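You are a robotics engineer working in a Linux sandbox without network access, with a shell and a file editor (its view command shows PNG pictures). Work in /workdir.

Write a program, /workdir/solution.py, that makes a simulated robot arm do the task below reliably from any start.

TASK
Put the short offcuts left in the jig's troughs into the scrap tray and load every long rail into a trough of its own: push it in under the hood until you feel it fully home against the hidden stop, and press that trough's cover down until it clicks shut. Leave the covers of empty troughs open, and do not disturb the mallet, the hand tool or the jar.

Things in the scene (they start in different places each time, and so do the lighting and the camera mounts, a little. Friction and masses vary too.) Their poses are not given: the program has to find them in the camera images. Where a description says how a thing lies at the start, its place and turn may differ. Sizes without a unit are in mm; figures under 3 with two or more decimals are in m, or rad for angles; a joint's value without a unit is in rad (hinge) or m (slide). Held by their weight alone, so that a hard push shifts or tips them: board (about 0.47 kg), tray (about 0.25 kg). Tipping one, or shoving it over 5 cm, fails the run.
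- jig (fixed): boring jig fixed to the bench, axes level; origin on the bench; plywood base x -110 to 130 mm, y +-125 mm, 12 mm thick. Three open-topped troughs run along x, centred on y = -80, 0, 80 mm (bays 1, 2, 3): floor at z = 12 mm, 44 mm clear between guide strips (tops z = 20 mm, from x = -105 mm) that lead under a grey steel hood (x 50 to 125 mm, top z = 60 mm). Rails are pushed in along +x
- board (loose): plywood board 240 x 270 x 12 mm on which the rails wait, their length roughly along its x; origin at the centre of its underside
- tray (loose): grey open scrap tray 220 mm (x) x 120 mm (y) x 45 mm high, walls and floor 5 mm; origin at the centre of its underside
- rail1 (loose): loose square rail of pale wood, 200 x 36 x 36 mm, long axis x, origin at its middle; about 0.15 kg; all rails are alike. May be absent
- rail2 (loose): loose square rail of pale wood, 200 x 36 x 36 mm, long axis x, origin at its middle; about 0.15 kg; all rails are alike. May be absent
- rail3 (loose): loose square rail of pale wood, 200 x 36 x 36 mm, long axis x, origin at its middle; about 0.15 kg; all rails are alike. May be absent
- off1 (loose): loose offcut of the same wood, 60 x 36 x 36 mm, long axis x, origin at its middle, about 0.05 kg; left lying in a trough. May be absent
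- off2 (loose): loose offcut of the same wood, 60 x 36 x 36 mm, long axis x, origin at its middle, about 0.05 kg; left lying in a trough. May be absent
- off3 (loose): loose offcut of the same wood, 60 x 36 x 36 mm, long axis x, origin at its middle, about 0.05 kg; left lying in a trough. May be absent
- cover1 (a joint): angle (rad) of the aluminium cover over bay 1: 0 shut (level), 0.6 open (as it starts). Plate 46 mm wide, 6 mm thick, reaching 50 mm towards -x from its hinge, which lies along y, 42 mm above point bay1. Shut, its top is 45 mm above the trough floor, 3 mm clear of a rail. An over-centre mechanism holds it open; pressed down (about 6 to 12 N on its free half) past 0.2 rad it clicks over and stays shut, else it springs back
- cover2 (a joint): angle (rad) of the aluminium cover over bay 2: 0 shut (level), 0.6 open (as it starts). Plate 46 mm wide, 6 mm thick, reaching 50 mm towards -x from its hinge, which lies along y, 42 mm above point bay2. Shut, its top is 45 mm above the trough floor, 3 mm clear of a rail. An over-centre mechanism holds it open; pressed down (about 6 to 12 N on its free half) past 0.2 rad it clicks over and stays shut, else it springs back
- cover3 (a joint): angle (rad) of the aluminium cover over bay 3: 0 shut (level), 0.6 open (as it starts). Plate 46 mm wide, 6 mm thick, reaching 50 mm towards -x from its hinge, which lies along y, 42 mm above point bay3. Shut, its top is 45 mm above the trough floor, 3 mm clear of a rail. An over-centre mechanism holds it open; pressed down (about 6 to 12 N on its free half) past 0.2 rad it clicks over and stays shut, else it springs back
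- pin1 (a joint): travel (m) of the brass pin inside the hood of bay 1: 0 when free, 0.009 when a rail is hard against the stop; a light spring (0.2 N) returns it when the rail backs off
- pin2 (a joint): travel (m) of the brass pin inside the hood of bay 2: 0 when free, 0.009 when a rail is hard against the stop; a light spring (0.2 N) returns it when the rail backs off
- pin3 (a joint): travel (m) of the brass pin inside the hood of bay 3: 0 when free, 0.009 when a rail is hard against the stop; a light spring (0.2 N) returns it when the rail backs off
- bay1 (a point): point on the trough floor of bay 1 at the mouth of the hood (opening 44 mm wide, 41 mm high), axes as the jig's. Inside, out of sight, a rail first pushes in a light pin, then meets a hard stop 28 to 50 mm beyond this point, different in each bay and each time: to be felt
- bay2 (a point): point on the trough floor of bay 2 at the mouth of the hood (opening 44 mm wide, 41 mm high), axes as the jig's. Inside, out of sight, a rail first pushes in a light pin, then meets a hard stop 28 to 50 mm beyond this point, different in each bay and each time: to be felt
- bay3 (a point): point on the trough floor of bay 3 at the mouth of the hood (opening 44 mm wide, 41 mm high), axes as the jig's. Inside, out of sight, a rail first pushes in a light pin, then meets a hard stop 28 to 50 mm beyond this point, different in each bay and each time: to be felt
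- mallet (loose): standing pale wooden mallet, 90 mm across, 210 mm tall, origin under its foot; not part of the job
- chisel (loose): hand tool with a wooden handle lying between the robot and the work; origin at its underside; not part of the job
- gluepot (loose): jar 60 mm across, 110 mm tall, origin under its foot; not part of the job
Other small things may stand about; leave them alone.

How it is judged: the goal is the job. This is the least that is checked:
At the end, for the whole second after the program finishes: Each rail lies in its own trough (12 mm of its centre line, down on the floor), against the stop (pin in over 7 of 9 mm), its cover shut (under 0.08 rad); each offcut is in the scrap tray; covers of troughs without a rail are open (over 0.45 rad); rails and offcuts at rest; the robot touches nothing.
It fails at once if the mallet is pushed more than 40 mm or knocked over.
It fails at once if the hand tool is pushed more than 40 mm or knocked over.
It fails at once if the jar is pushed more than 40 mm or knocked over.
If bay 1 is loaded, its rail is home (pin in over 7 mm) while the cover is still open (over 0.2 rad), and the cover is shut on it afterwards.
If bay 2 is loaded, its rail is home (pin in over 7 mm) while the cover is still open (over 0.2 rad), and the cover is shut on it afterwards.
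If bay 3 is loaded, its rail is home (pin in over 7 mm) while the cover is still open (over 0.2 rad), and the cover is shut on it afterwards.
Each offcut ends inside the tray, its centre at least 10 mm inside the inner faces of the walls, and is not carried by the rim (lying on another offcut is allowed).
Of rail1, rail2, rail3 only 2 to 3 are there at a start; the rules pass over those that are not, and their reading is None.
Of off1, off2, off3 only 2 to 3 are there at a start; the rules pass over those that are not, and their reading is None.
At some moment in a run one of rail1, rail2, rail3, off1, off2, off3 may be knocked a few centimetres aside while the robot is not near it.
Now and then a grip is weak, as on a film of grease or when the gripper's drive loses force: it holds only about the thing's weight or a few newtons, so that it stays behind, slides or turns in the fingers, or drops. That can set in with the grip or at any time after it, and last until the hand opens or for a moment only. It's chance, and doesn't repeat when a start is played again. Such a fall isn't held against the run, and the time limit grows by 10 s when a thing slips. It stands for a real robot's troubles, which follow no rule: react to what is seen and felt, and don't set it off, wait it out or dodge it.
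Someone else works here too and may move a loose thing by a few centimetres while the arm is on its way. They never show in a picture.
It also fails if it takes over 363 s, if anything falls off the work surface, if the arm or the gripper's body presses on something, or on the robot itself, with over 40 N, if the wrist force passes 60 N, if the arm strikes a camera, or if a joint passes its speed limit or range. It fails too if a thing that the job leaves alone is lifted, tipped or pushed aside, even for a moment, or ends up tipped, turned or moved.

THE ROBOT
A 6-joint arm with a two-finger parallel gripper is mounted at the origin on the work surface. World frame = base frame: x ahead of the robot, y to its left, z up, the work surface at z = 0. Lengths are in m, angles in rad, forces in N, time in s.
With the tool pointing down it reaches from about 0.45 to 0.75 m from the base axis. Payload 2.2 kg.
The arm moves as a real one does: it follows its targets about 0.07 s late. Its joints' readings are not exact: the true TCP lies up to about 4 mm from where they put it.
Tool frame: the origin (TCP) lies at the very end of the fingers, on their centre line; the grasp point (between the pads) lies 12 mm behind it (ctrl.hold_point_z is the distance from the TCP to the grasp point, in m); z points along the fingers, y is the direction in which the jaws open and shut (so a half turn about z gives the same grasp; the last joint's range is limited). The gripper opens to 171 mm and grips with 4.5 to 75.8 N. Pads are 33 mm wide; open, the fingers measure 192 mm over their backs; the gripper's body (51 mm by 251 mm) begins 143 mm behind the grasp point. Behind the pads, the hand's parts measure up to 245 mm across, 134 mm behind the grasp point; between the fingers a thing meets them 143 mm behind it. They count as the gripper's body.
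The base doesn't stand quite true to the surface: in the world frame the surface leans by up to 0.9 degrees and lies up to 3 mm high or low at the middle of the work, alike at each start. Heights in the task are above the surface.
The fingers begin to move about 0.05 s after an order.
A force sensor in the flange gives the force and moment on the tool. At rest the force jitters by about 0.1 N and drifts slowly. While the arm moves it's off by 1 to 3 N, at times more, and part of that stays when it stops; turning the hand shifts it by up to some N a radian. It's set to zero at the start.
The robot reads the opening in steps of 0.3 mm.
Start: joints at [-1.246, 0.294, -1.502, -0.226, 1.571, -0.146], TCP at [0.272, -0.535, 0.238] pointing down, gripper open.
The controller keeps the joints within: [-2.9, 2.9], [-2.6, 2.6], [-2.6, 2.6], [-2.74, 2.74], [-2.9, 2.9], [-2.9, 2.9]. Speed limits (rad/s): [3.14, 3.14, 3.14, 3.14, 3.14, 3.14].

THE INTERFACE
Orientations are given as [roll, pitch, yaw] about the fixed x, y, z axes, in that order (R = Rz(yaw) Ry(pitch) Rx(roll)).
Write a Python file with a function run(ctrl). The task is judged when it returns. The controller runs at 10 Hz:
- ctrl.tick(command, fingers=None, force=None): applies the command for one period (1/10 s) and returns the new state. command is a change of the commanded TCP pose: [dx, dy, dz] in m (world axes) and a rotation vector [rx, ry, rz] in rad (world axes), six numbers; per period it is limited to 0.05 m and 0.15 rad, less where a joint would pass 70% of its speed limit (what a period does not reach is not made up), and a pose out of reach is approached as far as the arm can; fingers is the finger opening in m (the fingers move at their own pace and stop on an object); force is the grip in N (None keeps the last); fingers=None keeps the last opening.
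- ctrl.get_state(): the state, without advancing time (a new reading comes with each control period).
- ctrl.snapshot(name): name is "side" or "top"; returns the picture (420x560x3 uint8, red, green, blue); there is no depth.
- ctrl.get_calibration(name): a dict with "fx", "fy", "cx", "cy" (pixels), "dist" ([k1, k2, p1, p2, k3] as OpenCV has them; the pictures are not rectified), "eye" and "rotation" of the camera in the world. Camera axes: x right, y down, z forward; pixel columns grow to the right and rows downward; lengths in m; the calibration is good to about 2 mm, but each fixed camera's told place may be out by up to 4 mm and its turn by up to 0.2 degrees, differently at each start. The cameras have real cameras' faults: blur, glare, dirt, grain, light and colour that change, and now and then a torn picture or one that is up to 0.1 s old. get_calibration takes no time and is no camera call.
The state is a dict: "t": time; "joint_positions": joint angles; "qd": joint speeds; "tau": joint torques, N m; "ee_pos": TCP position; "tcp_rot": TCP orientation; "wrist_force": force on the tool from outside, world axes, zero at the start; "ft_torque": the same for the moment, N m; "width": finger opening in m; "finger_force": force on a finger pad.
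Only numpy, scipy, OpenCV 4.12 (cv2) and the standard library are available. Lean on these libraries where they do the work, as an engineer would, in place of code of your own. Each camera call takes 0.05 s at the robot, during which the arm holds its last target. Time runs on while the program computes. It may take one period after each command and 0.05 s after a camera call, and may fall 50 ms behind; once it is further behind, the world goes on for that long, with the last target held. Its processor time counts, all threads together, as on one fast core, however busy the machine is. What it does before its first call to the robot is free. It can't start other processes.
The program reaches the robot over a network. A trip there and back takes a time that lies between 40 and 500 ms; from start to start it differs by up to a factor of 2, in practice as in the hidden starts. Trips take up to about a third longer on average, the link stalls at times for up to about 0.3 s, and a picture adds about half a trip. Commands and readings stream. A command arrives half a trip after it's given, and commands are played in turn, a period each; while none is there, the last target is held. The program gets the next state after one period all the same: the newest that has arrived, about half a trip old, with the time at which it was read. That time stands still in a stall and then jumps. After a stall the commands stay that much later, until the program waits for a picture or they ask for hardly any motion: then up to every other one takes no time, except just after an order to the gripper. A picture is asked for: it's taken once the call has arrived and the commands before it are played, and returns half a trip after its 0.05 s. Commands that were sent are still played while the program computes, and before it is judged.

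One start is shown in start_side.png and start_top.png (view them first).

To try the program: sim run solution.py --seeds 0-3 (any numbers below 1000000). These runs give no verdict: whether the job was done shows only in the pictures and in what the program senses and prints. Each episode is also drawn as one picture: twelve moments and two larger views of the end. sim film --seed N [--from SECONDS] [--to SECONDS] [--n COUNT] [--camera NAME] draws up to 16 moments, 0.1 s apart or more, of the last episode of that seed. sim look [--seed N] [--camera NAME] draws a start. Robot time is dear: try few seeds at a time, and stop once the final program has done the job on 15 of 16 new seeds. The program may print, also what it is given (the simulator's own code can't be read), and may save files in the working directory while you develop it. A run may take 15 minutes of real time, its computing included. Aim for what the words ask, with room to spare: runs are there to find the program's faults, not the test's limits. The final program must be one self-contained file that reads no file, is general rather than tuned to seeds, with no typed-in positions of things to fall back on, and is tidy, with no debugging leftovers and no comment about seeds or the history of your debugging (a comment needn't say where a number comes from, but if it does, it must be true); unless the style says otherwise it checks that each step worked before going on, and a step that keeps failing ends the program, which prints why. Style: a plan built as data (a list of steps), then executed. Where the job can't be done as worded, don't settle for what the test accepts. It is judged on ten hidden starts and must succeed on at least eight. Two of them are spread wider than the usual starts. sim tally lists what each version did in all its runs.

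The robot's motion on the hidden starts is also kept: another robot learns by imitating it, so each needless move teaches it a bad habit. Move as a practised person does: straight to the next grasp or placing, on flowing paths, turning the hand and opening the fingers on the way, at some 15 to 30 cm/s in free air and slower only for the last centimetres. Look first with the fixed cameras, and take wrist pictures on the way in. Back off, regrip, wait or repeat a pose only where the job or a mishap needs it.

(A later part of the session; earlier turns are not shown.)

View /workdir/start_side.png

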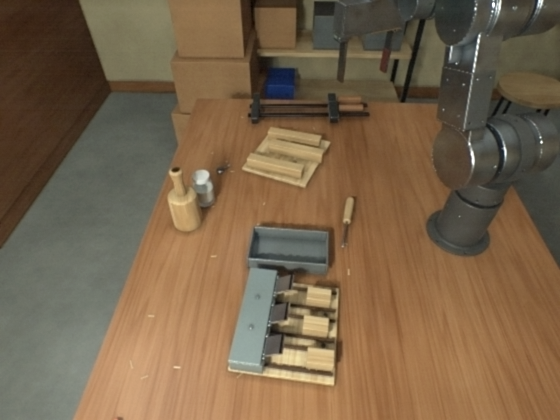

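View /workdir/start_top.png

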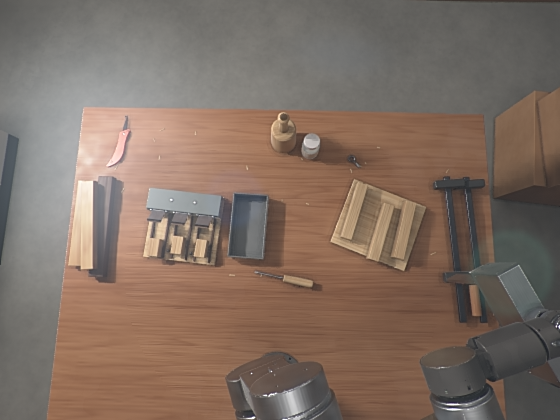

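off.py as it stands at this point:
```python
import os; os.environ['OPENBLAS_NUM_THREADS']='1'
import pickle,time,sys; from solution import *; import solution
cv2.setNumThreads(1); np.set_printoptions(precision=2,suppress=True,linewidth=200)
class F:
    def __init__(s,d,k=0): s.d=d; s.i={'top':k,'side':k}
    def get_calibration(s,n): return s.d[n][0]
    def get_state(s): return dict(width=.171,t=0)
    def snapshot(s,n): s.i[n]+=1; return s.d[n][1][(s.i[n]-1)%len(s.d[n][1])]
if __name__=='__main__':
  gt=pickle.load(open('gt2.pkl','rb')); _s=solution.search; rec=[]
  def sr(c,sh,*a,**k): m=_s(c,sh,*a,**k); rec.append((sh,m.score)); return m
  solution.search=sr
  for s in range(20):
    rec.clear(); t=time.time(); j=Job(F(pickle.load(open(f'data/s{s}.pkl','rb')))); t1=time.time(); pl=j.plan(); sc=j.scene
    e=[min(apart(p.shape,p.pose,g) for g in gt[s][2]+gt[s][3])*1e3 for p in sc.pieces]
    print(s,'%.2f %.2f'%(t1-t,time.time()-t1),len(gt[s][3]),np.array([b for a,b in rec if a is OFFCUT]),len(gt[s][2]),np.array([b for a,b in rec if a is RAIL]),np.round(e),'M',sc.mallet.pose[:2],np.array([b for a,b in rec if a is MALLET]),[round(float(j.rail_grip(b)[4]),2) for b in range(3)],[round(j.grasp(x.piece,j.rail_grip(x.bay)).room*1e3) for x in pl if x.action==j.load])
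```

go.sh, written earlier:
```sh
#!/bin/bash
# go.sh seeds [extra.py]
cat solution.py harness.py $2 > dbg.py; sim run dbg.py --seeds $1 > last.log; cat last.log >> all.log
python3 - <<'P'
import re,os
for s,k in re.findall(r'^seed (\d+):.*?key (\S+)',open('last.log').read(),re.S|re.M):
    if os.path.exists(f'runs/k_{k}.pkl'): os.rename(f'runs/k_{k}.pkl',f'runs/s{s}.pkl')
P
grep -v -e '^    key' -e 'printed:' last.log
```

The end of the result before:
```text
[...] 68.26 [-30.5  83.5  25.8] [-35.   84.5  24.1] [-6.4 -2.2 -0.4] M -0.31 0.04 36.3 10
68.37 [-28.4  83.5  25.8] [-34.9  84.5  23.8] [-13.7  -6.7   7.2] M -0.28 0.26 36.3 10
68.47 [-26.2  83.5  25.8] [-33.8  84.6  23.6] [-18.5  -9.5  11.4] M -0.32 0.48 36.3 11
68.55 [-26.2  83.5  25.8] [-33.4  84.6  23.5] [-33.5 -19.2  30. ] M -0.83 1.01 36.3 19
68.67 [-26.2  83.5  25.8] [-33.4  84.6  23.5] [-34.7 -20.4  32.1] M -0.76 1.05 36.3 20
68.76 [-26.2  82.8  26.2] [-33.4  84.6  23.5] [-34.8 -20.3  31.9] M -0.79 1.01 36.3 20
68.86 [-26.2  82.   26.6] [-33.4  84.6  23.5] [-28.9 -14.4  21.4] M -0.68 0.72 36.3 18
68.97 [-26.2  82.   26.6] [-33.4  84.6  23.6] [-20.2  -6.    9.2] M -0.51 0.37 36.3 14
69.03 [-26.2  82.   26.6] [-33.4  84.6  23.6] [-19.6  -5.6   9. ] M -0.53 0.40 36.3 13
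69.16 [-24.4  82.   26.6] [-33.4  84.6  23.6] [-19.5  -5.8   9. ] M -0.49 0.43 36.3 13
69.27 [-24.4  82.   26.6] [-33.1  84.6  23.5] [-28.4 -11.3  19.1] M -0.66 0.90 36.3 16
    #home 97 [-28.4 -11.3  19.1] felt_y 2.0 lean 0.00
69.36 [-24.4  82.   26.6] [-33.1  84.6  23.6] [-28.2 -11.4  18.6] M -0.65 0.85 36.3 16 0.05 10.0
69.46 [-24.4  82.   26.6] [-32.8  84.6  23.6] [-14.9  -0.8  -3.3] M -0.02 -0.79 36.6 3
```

```bash
cd /workdir; cat > cal.py <<'E'
def _exec(self):
    arm,sc=self.arm,self.scene
    def touch(p,z,name):
        arm.move(*self.route(p,TRAVEL_Z,opening=0.0)); arm.settle(); sc.photograph(sc.cameras)
        arm.move(Leg(at_height(p,z+.009),NEAR)); arm.settle(); arm.settle(); arm.tare()
        arm.move(Leg(at_height(p,z-.008),.003),until=lambda:arm.force[2]>3.5); h=arm.hand
        arm.move(Leg(at_height(p,z+.02),NEAR)); print('Z',name,h[:2].round(3),'%.1f'%((h[2]-z)*1e3))
    def jig():
        touch(sc.in_jig(pose(.085,0)),.06,'hood')
        p=sc.in_jig(pose(.01,0,.068)); arm.move(*self.route(p,TRAVEL_Z,opening=.072)); arm.settle(); arm.settle(); sc.photograph(sc.cameras); arm.move(Leg(p,NEAR)); arm.settle(); arm.tare(); arm.close(); arm.settle()
        print('Y %.1f'%((arm.state['width']-.046)*500*np.sign(arm.force[1])),arm.force.round(1)); arm.release(.072); arm.settle()
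    def board():
        c=[p for p in grid(at_height(sc.board.pose,.02),.1,.11,.01,[0]) if in_reach(p)]
        touch(max(c,key=lambda p:clearance(np.vstack([b.points() for b in placed(finger_boxes(0),p)]),boxes_of(sc.pieces))),.012,'board')
    for f in ((jig,board) if sc.jig.pose[1]<0 else (board,jig)): f()
Job.execute=_exec
E
mkdir -p runs1; cp runs/s* runs1/; ./go.sh 4-11 cal.py | grep -E "seed .*:| Z | Y |rror"|grep -v drawn; mkdir -p cal; cp runs/s{4,5,6,7,8,9,10,11}.pkl cal/
python3 - <<'E'
from off import *
rows=[]
for s in (7,8):
    d=pickle.load(open(f'cal/s{s}.pkl','rb')); row=[]
    for t,n,im,h,w,_ in d['pics'][4:6]+d['pics'][8:10]:
        c=Camera(n,d['cal'][n]); c.frame=d['frames'][n=='side']; I=cv2.resize(cv2.remap(im,*c.rectify,cv2.INTER_CUBIC)[...,::-1],None,fx=3,fy=3,interpolation=cv2.INTER_CUBIC)
        for b in placed([HAND_BODY]+finger_boxes(w),h):
            for u in (c.project(b.points())+.5)*3-.5: cv2.circle(I,np.round(u).astype(int),2,(0,0,255),-1)
        row.append(cv2.getRectSubPix(I,(480,480),tuple(c.project(h[:3]+[0,0,.15])*3)))
    rows.append(np.hstack(row))
cv2.imwrite('z.png',np.vstack(rows))
E
```

View /workdir/z.png

```text
seed 4: ran (24.73 s, 1.25 s of it while the program computed)
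    10.5 Z board [ 0.326 -0.28 ] -0.0
    18.8 Z hood [0.576 0.26 ] 2.7
    22.7 Y 0.1 [-2.5 -2.4  3.2]
seed 5: ran (26.67 s, 1.12 s of it while the program computed)
    11.2 Z hood [ 0.546 -0.287] 0.0
    15.3 Y -0.1 [  6.3 -10.1  -8. ]
    24.7 Z board [0.706 0.255] 2.6
seed 6: ran (26.93 s, 1.26 s of it while the program computed)
    11.8 Z board [ 0.425 -0.225] -0.0
    20.1 Z hood [0.63  0.233] 2.5
    24.6 Y 0.1 [-4.1 -3.6  4. ]
seed 7: ran (25.68 s, 1.13 s of it while the program computed)
    10.7 Z hood [ 0.627 -0.276] -0.1
    14.7 Y -0.1 [ 6.3 -7.1 -6.5]
    23.8 Z board [0.608 0.431] 4.0
seed 8: ran (27.03 s, 1.21 s of it while the program computed)
    12.3 Z board [ 0.511 -0.128] 0.3
    20.3 Z hood [0.581 0.375] 3.7
    24.8 Y -0.1 [ 7.5  8.3 -8.7]
seed 9: ran (26.85 s, 1.2 s of it while the program computed)
    11.4 Z hood [ 0.599 -0.234] 0.1
    15.8 Y -0.1 [  8.  -13.6 -10.4]
    24.7 Z board [0.501 0.277] 2.8
seed 10: ran (25.72 s, 1.31 s of it while the program computed)
    11.1 Z board [ 0.399 -0.28 ] -0.1
    19.8 Z hood [0.587 0.287] 2.9
    23.7 Y -0.1 [ -8.6 -11.9   8.7]
seed 11: ran (24.62 s, 1.25 s of it while the program computed)
    11.1 Z board [ 0.461 -0.06 ] 0.5
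    18.5 Z hood [0.562 0.341] 3.4
    22.6 Y -0.1 [ 6.2  7.8 -7.7]
```

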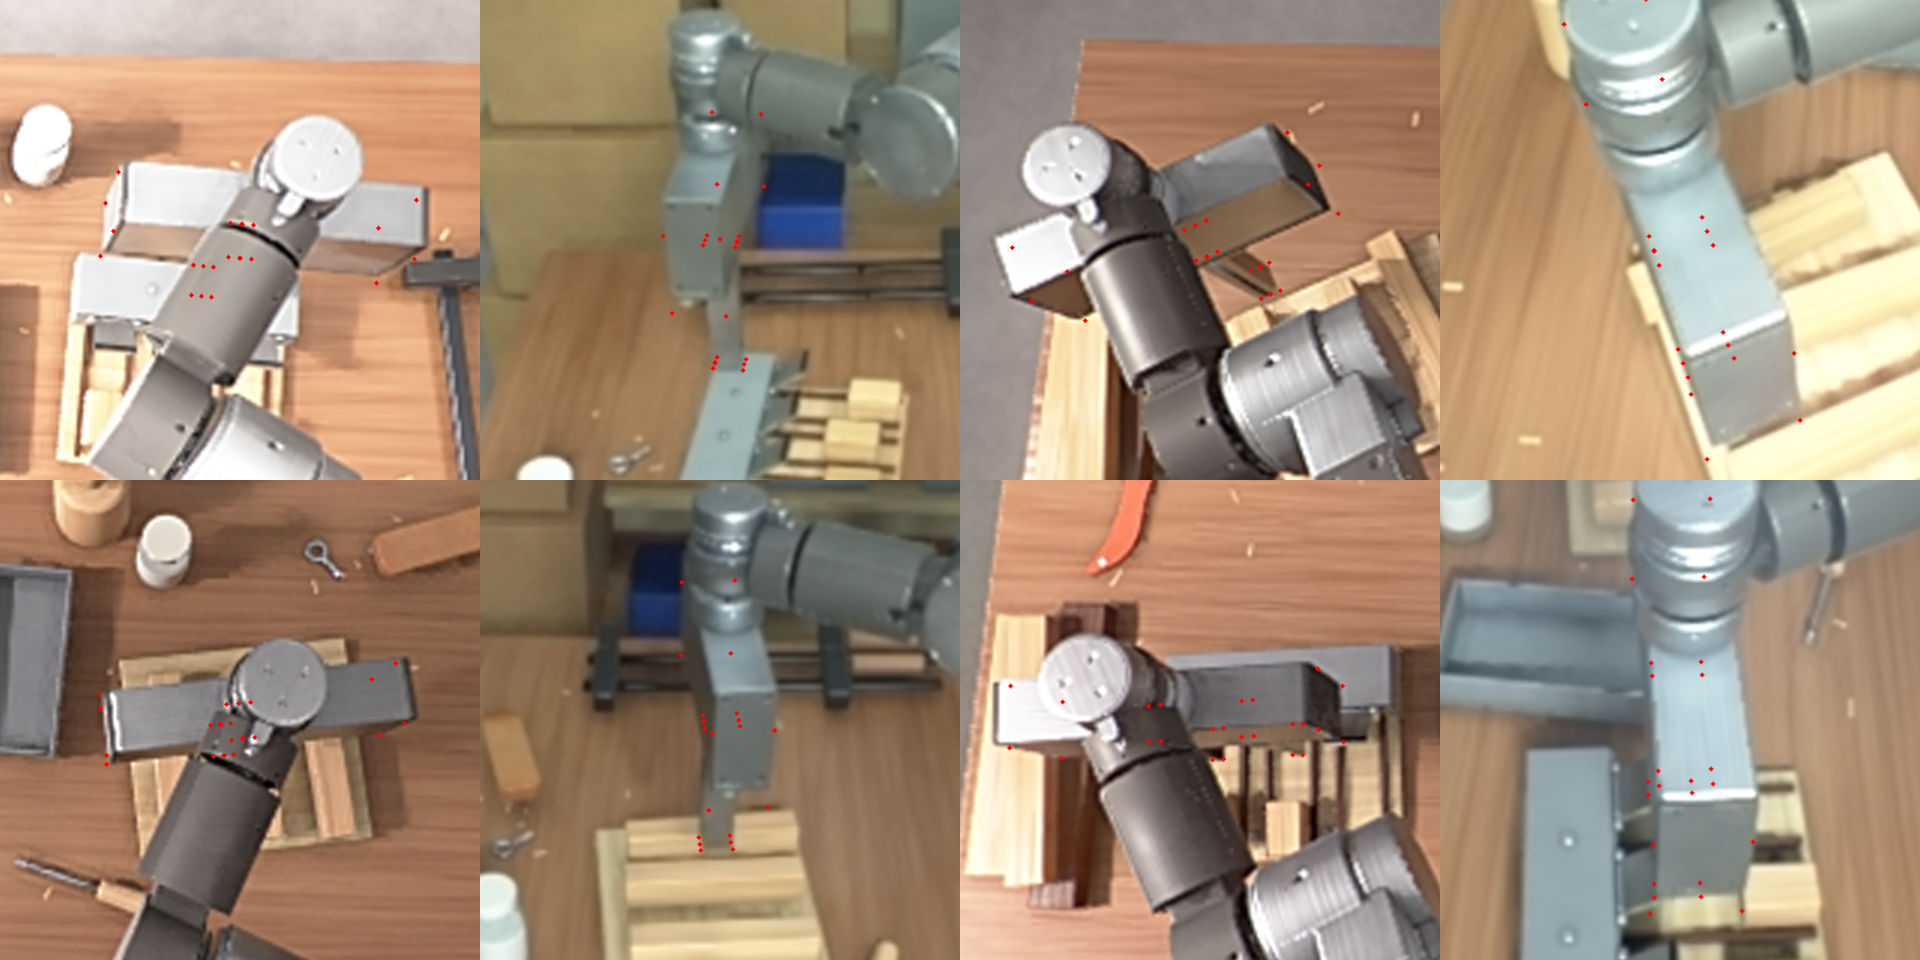

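```bash
cd /workdir; cat > t9.py <<'E'
from off import *
np.set_printoptions(precision=1)
D=[]
for s in range(4,12):
    d=pickle.load(open(f'cal/s{s}.pkl','rb')); i=[k for k,m in d['msgs'] if m.startswith('Y ')][0]; st=d['log'][i-1][0]
    y=local(frame(d['jig']),local(frame(BENCH),st['ee_pos']))[1]*1e3
    for k in (4,6,8):
        cams=[]
        for t,n,im,h,w,_ in d['pics'][k:k+2]:
            c=Camera(n,d['cal'][n]); c.frame=d['frames'][n=='side']; c.develop([im],[]); cams.append(c)
        D.append((s,y,cams,h,np.linalg.norm(h[:2]-d['jig'][:2])<.1))
def blk(h,top): return placed([box((-32,32),(-32,32),(top,355))],h)+arm_boxes(h,.05)[4:]
def fit(x,y,z0,z1,k):
    sh=Shape([box((-x,x),(-y,y),(z0,z1))],step=.008)
    return [refine([c[i] for i in k],sh,h,blk(h,z1),(1,1,len(k)>1,0,0,0)) for _,_,c,h,_ in D]
p=[25.5,125.5,155,245]
for it in range(2):
  for j,r in((3,range(230,262,2)),(2,range(146,170,2)),(0,(24,25,25.5,26,27)),(1,(123,124,125.5,127,128))):
    sc=[np.mean([m.score for m in fit(*(p[:j]+[v]+p[j+1:]),(0,1))]) for v in r]; p[j]=r[np.argmax(sc)]; print(p,max(sc))
for (s,y,c,h,nj),a,b,e in zip(D,fit(*p,(0,)),fit(*p,(1,)),fit(*p,(0,1))):
    print(s,'%5.1f'%y if nj else '     ',(h[:2]*100),*['%s %.2f'%((m.pose-h)[:3]*1e3,m.score) for m in(a,b,e)])
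E
python3 t9.py
```

```text
[25.5, 125.5, 155, 252] 0.31975105
[25.5, 125.5, 156, 252] 0.32051316
[25, 125.5, 156, 252] 0.32403183
[25, 123, 156, 252] 0.33569646
[25, 123, 156, 252] 0.33569646
[25, 123, 156, 252] 0.33569646
[25, 123, 156, 252] 0.33569646
[25, 123, 156, 252] 0.33569646
4       [ 32.6 -28. ] [-0.3  3.5  0. ] 0.48 [-2.  -4.7  0. ] 0.23 [-0.3  4.5  5.3] 0.37
4  -0.3 [57.5 25.9] [-1.   0.2  0. ] 0.50 [-3. -4.  0.] 0.25 [-2.8 -1.   4. ] 0.35
4  -0.3 [50.1 26.8] [0.5 2.  0. ] 0.46 [-2.2 -4.2  0. ] 0.30 [-1.5  0.7  6.5] 0.36
5  -2.8 [ 54.6 -28.7] [0.2 3.7 0. ] 0.46 [ -0.2 -10.    0. ] 0.39 [-0.5 -0.5  5.3] 0.42
5  -2.8 [ 47.1 -28.3] [ 0.3 -0.8  0. ] 0.34 [ -1.3 -11.    0. ] 0.40 [-0.5  0.2  5.8] 0.36
5       [70.5 25.5] [ 0.  -0.2  0. ] 0.42 [ 0.5 -4.5  0. ] 0.27 [-1.5 -1.   4.5] 0.34
6       [ 42.5 -22.5] [1.5 3.3 0. ] 0.32 [-1.7 -7.3  0. ] 0.29 [-0.8 -2.3  2.8] 0.28
6  -1.7 [63.  23.2] [1.  1.8 0. ] 0.27 [-0.5 -4.5  0. ] 0.21 [-1.5  0.8  6. ] 0.24
6  -1.7 [55.5 23.5] [1.2 2.  0. ] 0.21 [-0.8 -5.3  0. ] 0.21 [-1.  -0.3  6. ] 0.21
7  -2.0 [ 62.7 -27.6] [1.  2.7 0. ] 0.43 [ 0. -8.  0.] 0.30 [-1.5  4.3  6.8] 0.39
7  -2.0 [ 55.2 -27.1] [ 1.2 -2.2  0. ] 0.42 [ 0.8 -9.   0. ] 0.35 [ 0.2 -1.7  3.5] 0.39
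7       [60.7 43.1] [-1.   1.2  0. ] 0.49 [-1.  -2.5  0. ] 0.32 [-1.5 -1.   3.3] 0.39
8       [ 51.  -12.8] [-1.2  1.3  0. ] 0.46 [ -1.5 -11.3   0. ] 0.35 [-2.   2.5  8.8] 0.42
8   2.7 [58.1 37.5] [-0.2 -3.3  0. ] 0.47 [-0.5 -5.5  0. ] 0.30 [-0.8 -4.3  2.3] 0.39
8   2.7 [50.6 36.9] [ 0.5 -2.5  0. ] 0.40 [-2.5 -6.2  0. ] 0.35 [-1.5 -2.5  6.5] 0.36
9  -4.1 [ 59.8 -23.5] [4.2 4.8 0. ] 0.32 [ 2.5 -3.5  0. ] 0.36 [2.5 5.8 6.8] 0.33
9  -4.1 [ 52.4 -24.1] [4.5 5.3 0. ] 0.19 [ 4. -3.  0.] 0.31 [3.8 6.3 5.8] 0.24
9       [50.1 27.7] [4.  2.3 0. ] 0.28 [-0.5  0.7  0. ] 0.25 [2.2 1.5 6.8] 0.26
10       [ 39.9 -28.1] [-0.2  4.3  0. ] 0.47 [-0.8  1.7  0. ] 0.36 [-0.2  4.8  1.8] 0.41
10  -5.0 [58.7 28.6] [1.5 2.5 0. ] 0.45 [-1.2  0.2  0. ] 0.27 [-0.2  1.7  2.3] 0.33
10  -5.0 [51.2 29.4] [2.5 3.5 0. ] 0.44 [-0.8 -1.   0. ] 0.35 [0.2 1.3 3.5] 0.37
11       [46.1 -6. ] [-0.7 -1.5  0. ] 0.39 [ -1.7 -10.5   0. ] 0.32 [-1.5 -2.3  6.3] 0.36
11   1.6 [56.1 34. ] [-1.  -0.8  0. ] 0.26 [-1.  -4.7  0. ] 0.28 [-1.5 -1.8  4. ] 0.27
11   1.6 [48.7 35.1] [ 0.5 -1.3  0. ] 0.07 [-0.7  1.3  0. ] 0.27 [-1.2 -3.   4.8] 0.22
```

```bash
cd /workdir; cat > t10.py <<'E'
exec(open('t9.py').read().split('p=[25.5')[0])
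for p in ([25,123,161,257],[25.5,125,161,257],[25,121.5,161,257],[25,123,159,255],[25,124,158,254],[25.5,125,157,253]):
    F_=fit(*p,(0,)),fit(*p,(1,)); sh=Shape([box((-p[0],p[0]),(-p[1],p[1]),p[2:])],step=.008)
    J=[refine(c,sh,h,blk(h,p[3]),(1,1,0,0,0,0)) for _,_,c,h,_ in D]
    for nm,M in zip('tsj',F_+(J,)):
        e=np.array([y+local(frame(h),m.pose[:3])[1]*1e3 for (s,y,c,h,nj),m in zip(D,M) if nj]); print(p,nm,'%.3f'%np.mean([m.score for m in M]),'%.1f %.1f'%(e.mean(),e.std()),e)
import re
Z=np.array([list(map(float,m)) for m in re.findall(r'Z \w+ \[\s*(\S+)\s+(\S+)\s*\] (\S+)',open('all.log').read())]+[[.4,-.475,-.26],[.72,-.175,.1]])
A=np.c_[np.ones(len(Z)),Z[:,1],Z[:,1]**2]; w=np.linalg.lstsq(A,Z[:,2])[0]; print(w.tolist(),A@w-Z[:,2])
E
python3 t10.py; cat > t11.py <<'E'
from off import *
rng=np.random.default_rng(0)
for s in (0,1,2,3,4):
    d=pickle.load(open(f'runs1/s{s}.pkl','rb')); P=d['pics']; ref={}
    for k,n in enumerate(('top','side')):
        c=Camera(n,d['cal'][n]); c.frame=d['frames'][k]; c.develop([P[k][2],P[k+2][2]],[]); ref[n]=c
    first={a:b for a,b,_ in P[4][5]}
    for t,n,im,h,w,th in P[4:]:
        if abs(h[2]-.13)>.01 or w<.05: continue
        c=Camera(n,d['cal'][n]); c.frame=ref[n].frame; c.develop([im],arm_boxes(h,w)); o=[]
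        for nm,p,done in th[4:]:
            if done or np.linalg.norm(p[:2]-h[:2])>.2: continue
            sh=RAIL if nm[0]=='r' else OFFCUT; p=first[nm]; pts,al,_=sh.edges(local(frame(p),c.eye))
            def corr(q):
                a=c.sample(c.surface,frame([q]),pts,al)[0][0]; b=c.sample(ref[n].surface,frame([p]),pts,al)[0][0]; r=[]
                for m in (al[:,0]>0,al[:,0]==0):
                    m=m&(a[:,2]>0); r.append((a[m,:2]*b[m,:2]).sum()/np.sqrt((a[m,:2]**2).sum()*(b[m,:2]**2).sum()+1e-9))
                return min(r)
            o.append('%s%s %.2f (%.2f %.2f)'%(nm[0],nm[-1],corr(p),corr(compose(p,pose(.012))),corr(compose(p,pose(0,.01)))))
        print(s,round(t),n,*o)
E
python3 t11.py
```

```text
[25, 123, 161, 257] t 0.375 -1.3 1.8 [-2.3  0.7  0.7 -2.6 -1.  -1.4  1.9 -3.5 -2.4  0.7  1.1 -3.2 -3.7 -4.1 -0.9 -1.2]
[25, 123, 161, 257] s 0.304 -1.8 2.2 [-1.  -1.  -4.1 -5.6 -1.8 -2.5 -0.5 -2.   0.  -0.4 -0.2  0.6 -7.6 -1.8  0.1 -1.6]
[25, 123, 161, 257] j 0.334 -1.1 1.6 [-1.1 -0.4 -3.6 -2.8 -1.5 -2.2  1.4 -3.2 -0.5 -0.2  1.2  1.8 -1.3 -2.7 -0.4 -1.6]
[25.5, 125, 161, 257] t 0.367 -0.0 0.8 [-0.4  1.4 -1.3  0.5  0.5  0.3  0.2 -0.7 -0.7  1.  -0.4  0.5 -1.6 -0.8  0.4  0.8]
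[25.5, 125, 161, 257] s 0.298 -3.3 1.8 [-2.7 -3.  -6.3 -7.1 -3.7 -4.7 -2.8 -4.  -2.  -2.4 -0.7  0.1 -3.1 -4.8 -2.1 -3.3]
[25.5, 125, 161, 257] j 0.322 -1.3 1.2 [-1.8 -2.  -1.6  0.2 -0.  -0.2 -0.1 -1.  -1.7 -1.4 -0.4  0.3 -3.  -3.5 -1.1 -3.1]
[25, 121.5, 161, 257] t 0.371 -1.0 1.6 [-0.8 -0.8  2.2 -1.1 -1.2 -1.4  2.4 -2.  -1.7 -1.8  1.6 -1.7 -3.4 -2.3 -2.2 -2.4]
[25, 121.5, 161, 257] s 0.302 -0.8 2.5 [ 0.6  0.7 -2.8 -3.9 -0.3 -1.   0.7 -0.2  1.5  1.2 -0.2  2.1 -5.9 -6.1  1.2  0.2]
[25, 121.5, 161, 257] j 0.327 -0.1 1.9 [ 0.2 -0.4  2.2 -1.1 -0.5 -1.5  2.2 -1.7  0.8  0.6  1.9  2.8 -5.3 -1.4  0.4 -0.5]
[25, 123, 159, 255] t 0.376 -0.9 1.7 [-1.2  1.2  0.4 -3.   0.3 -0.9  1.7 -3.7 -2.  -1.3  0.9  1.3 -3.1 -3.3 -0.6 -0.4]
[25, 123, 159, 255] s 0.305 -3.6 2.1 [-2.4 -2.3 -7.8 -8.8 -3.7 -4.5 -4.3 -5.2 -1.2 -1.6 -3.  -2.7 -2.6 -3.8 -1.1 -2.8]
[25, 123, 159, 255] j 0.330 -1.9 1.5 [-2.1 -2.  -4.1 -3.1 -2.  -2.5  1.2 -3.7 -1.5 -1.2 -0.1  1.1 -3.  -3.7 -1.1 -2.6]
[25, 124, 158, 254] t 0.374 -0.6 1.8 [-0.7  1.9 -0.8 -4.   0.6 -0.7  0.8 -3.9 -1.   2.2 -0.4  0.5 -2.6 -2.5  0.7  0.6]
[25, 124, 158, 254] s 0.306 -5.5 2.4 [ -4.2  -4.  -10.6 -11.1  -5.5  -6.2  -7.   -7.7  -2.7  -3.1  -4.8  -4.9  -4.4  -5.5  -2.8  -4.3]
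[25, 124, 158, 254] j 0.322 -2.4 1.5 [-2.3 -3.2 -4.8 -4.1 -0.7 -1.2  0.  -4.2 -2.2 -2.2 -1.2  0.  -3.5 -3.9 -1.3 -3.8]
[25.5, 125, 157, 253] t 0.372 0.3 1.3 [ 0.4  2.2 -2.3 -0.3  1.3  1.1 -0.4 -1.1  0.2  2.2 -1.5 -0.  -0.6 -0.   2.   2.2]
[25.5, 125, 157, 253] s 0.298 -7.2 3.6 [ -5.9  -5.8 -12.8 -13.8  -7.2  -8.5  -9.9 -10.4  -4.3  -4.8  -8.   -6.9  -6.3  -7.6  -4.5   1.7]
[25.5, 125, 157, 253] j 0.303 -1.0 1.8 [ 0.   2.1 -3.3 -0.5 -1.  -1.7 -0.7 -1.1 -3.3  1.8 -1.7 -1.  -3.7 -3.7  0.2  1.7]
[0.9199412124602959, 5.152090603339251, 5.640755689763427] [-0.1 -0.1 -0.1  0.   0.  -0.1  0.   0.2  0.1 -0.1 -0.1 -0.   0.  -0.   0.1 -0.1  0.   0.1]
0 6 side o1 1.00 (-0.27 0.28) o2 0.99 (-0.45 0.50) o3 0.99 (-0.16 0.66)
0 13 side o1 0.98 (-0.28 0.30) o3 0.99 (-0.15 0.64)
0 21 side o3 0.98 (-0.18 0.66)
0 30 side r1 0.88 (0.25 0.70) r2 0.96 (0.29 0.64) r3 0.89 (0.35 0.48)
0 45 side r1 0.96 (0.35 0.70) r3 0.96 (0.35 0.60)
0 63 side r1 0.91 (0.15 0.71)
0 83 side r1 -0.06 (-0.17 -0.12) r3 -0.40 (-0.16 -0.29)
1 5 side o1 0.99 (-0.33 0.58) o2 0.94 (-0.33 0.56)
1 12 side o1 0.97 (-0.33 0.62)
1 20 side r1 0.99 (0.27 0.30) r2 0.99 (0.29 0.50)
1 35 side r1 0.98 (0.33 0.31)
2 6 side o1 0.99 (-0.22 0.44) o2 0.94 (0.33 0.23)
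2 6 top o1 0.99 (-0.60 0.75) o2 0.94 (0.00 -0.37)
2 11 side o1 0.98 (-0.17 0.28) o2 0.94 (0.28 0.28)
2 18 side o2 0.94 (0.33 0.24)
2 18 top o2 0.94 (0.00 -0.51)
2 23 side o2 0.95 (0.34 0.23)
2 23 top o2 0.87 (0.00 -0.39)
2 29 side o2 0.94 (0.37 0.22)
2 29 top o2 0.87 (0.00 -0.43)
2 34 side o2 0.95 (0.35 0.22)
2 34 top o2 0.97 (0.00 -0.65)
2 34 top o2 0.96 (0.00 -0.53)
2 34 side o2 0.94 (0.34 0.23)
3 4 side o1 0.99 (-0.15 0.64) o2 0.99 (-0.41 0.75)
3 16 side o1 0.99 (-0.15 0.63)
3 16 top o1 0.00 (0.00 -0.45)
3 21 side o1 0.99 (-0.16 0.62)
3 28 top r1 0.87 (0.10 0.36) r2 0.82 (0.36 -0.33) r3 0.85 (0.41 0.12)
3 35 top r1 0.87 (0.07 0.19) r2 0.85 (0.46 -0.43) r3 0.66 (0.19 0.32)
3 35 side r1 0.99 (-0.23 0.59) r2 0.99 (-0.09 0.26) r3 0.83 (0.22 0.68)
3 55 top r1 0.31 (-0.01 -0.11) r2 0.65 (0.29 0.13)
3 55 side r1 0.99 (-0.23 0.58) r2 0.96 (-0.03 0.27)
3 71 top r1 0.90 (0.21 -0.24)
4 6 side o1 0.96 (0.30 0.41) o2 0.95 (-0.06 0.16)
4 13 side o1 0.97 (0.31 0.43)
4 20 side r1 0.95 (0.23 0.37) r2 0.95 (0.16 0.64) r3 0.95 (0.09 0.42)
4 37 side r1 0.96 (0.33 0.60) r2 0.78 (0.28 0.76)
4 55 side r1 0.93 (0.46 0.63)
4 78 top r2 -0.69 (-0.46 -0.69)
4 87 top r1 -0.49 (-0.55 -0.49) r2 -0.68 (-0.49 -0.68)
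4 91 top r2 -0.67 (-0.50 -0.68)
4 99 top r1 -0.48 (-0.54 -0.49)
4 107 top r2 -0.69 (-0.49 -0.68)
```

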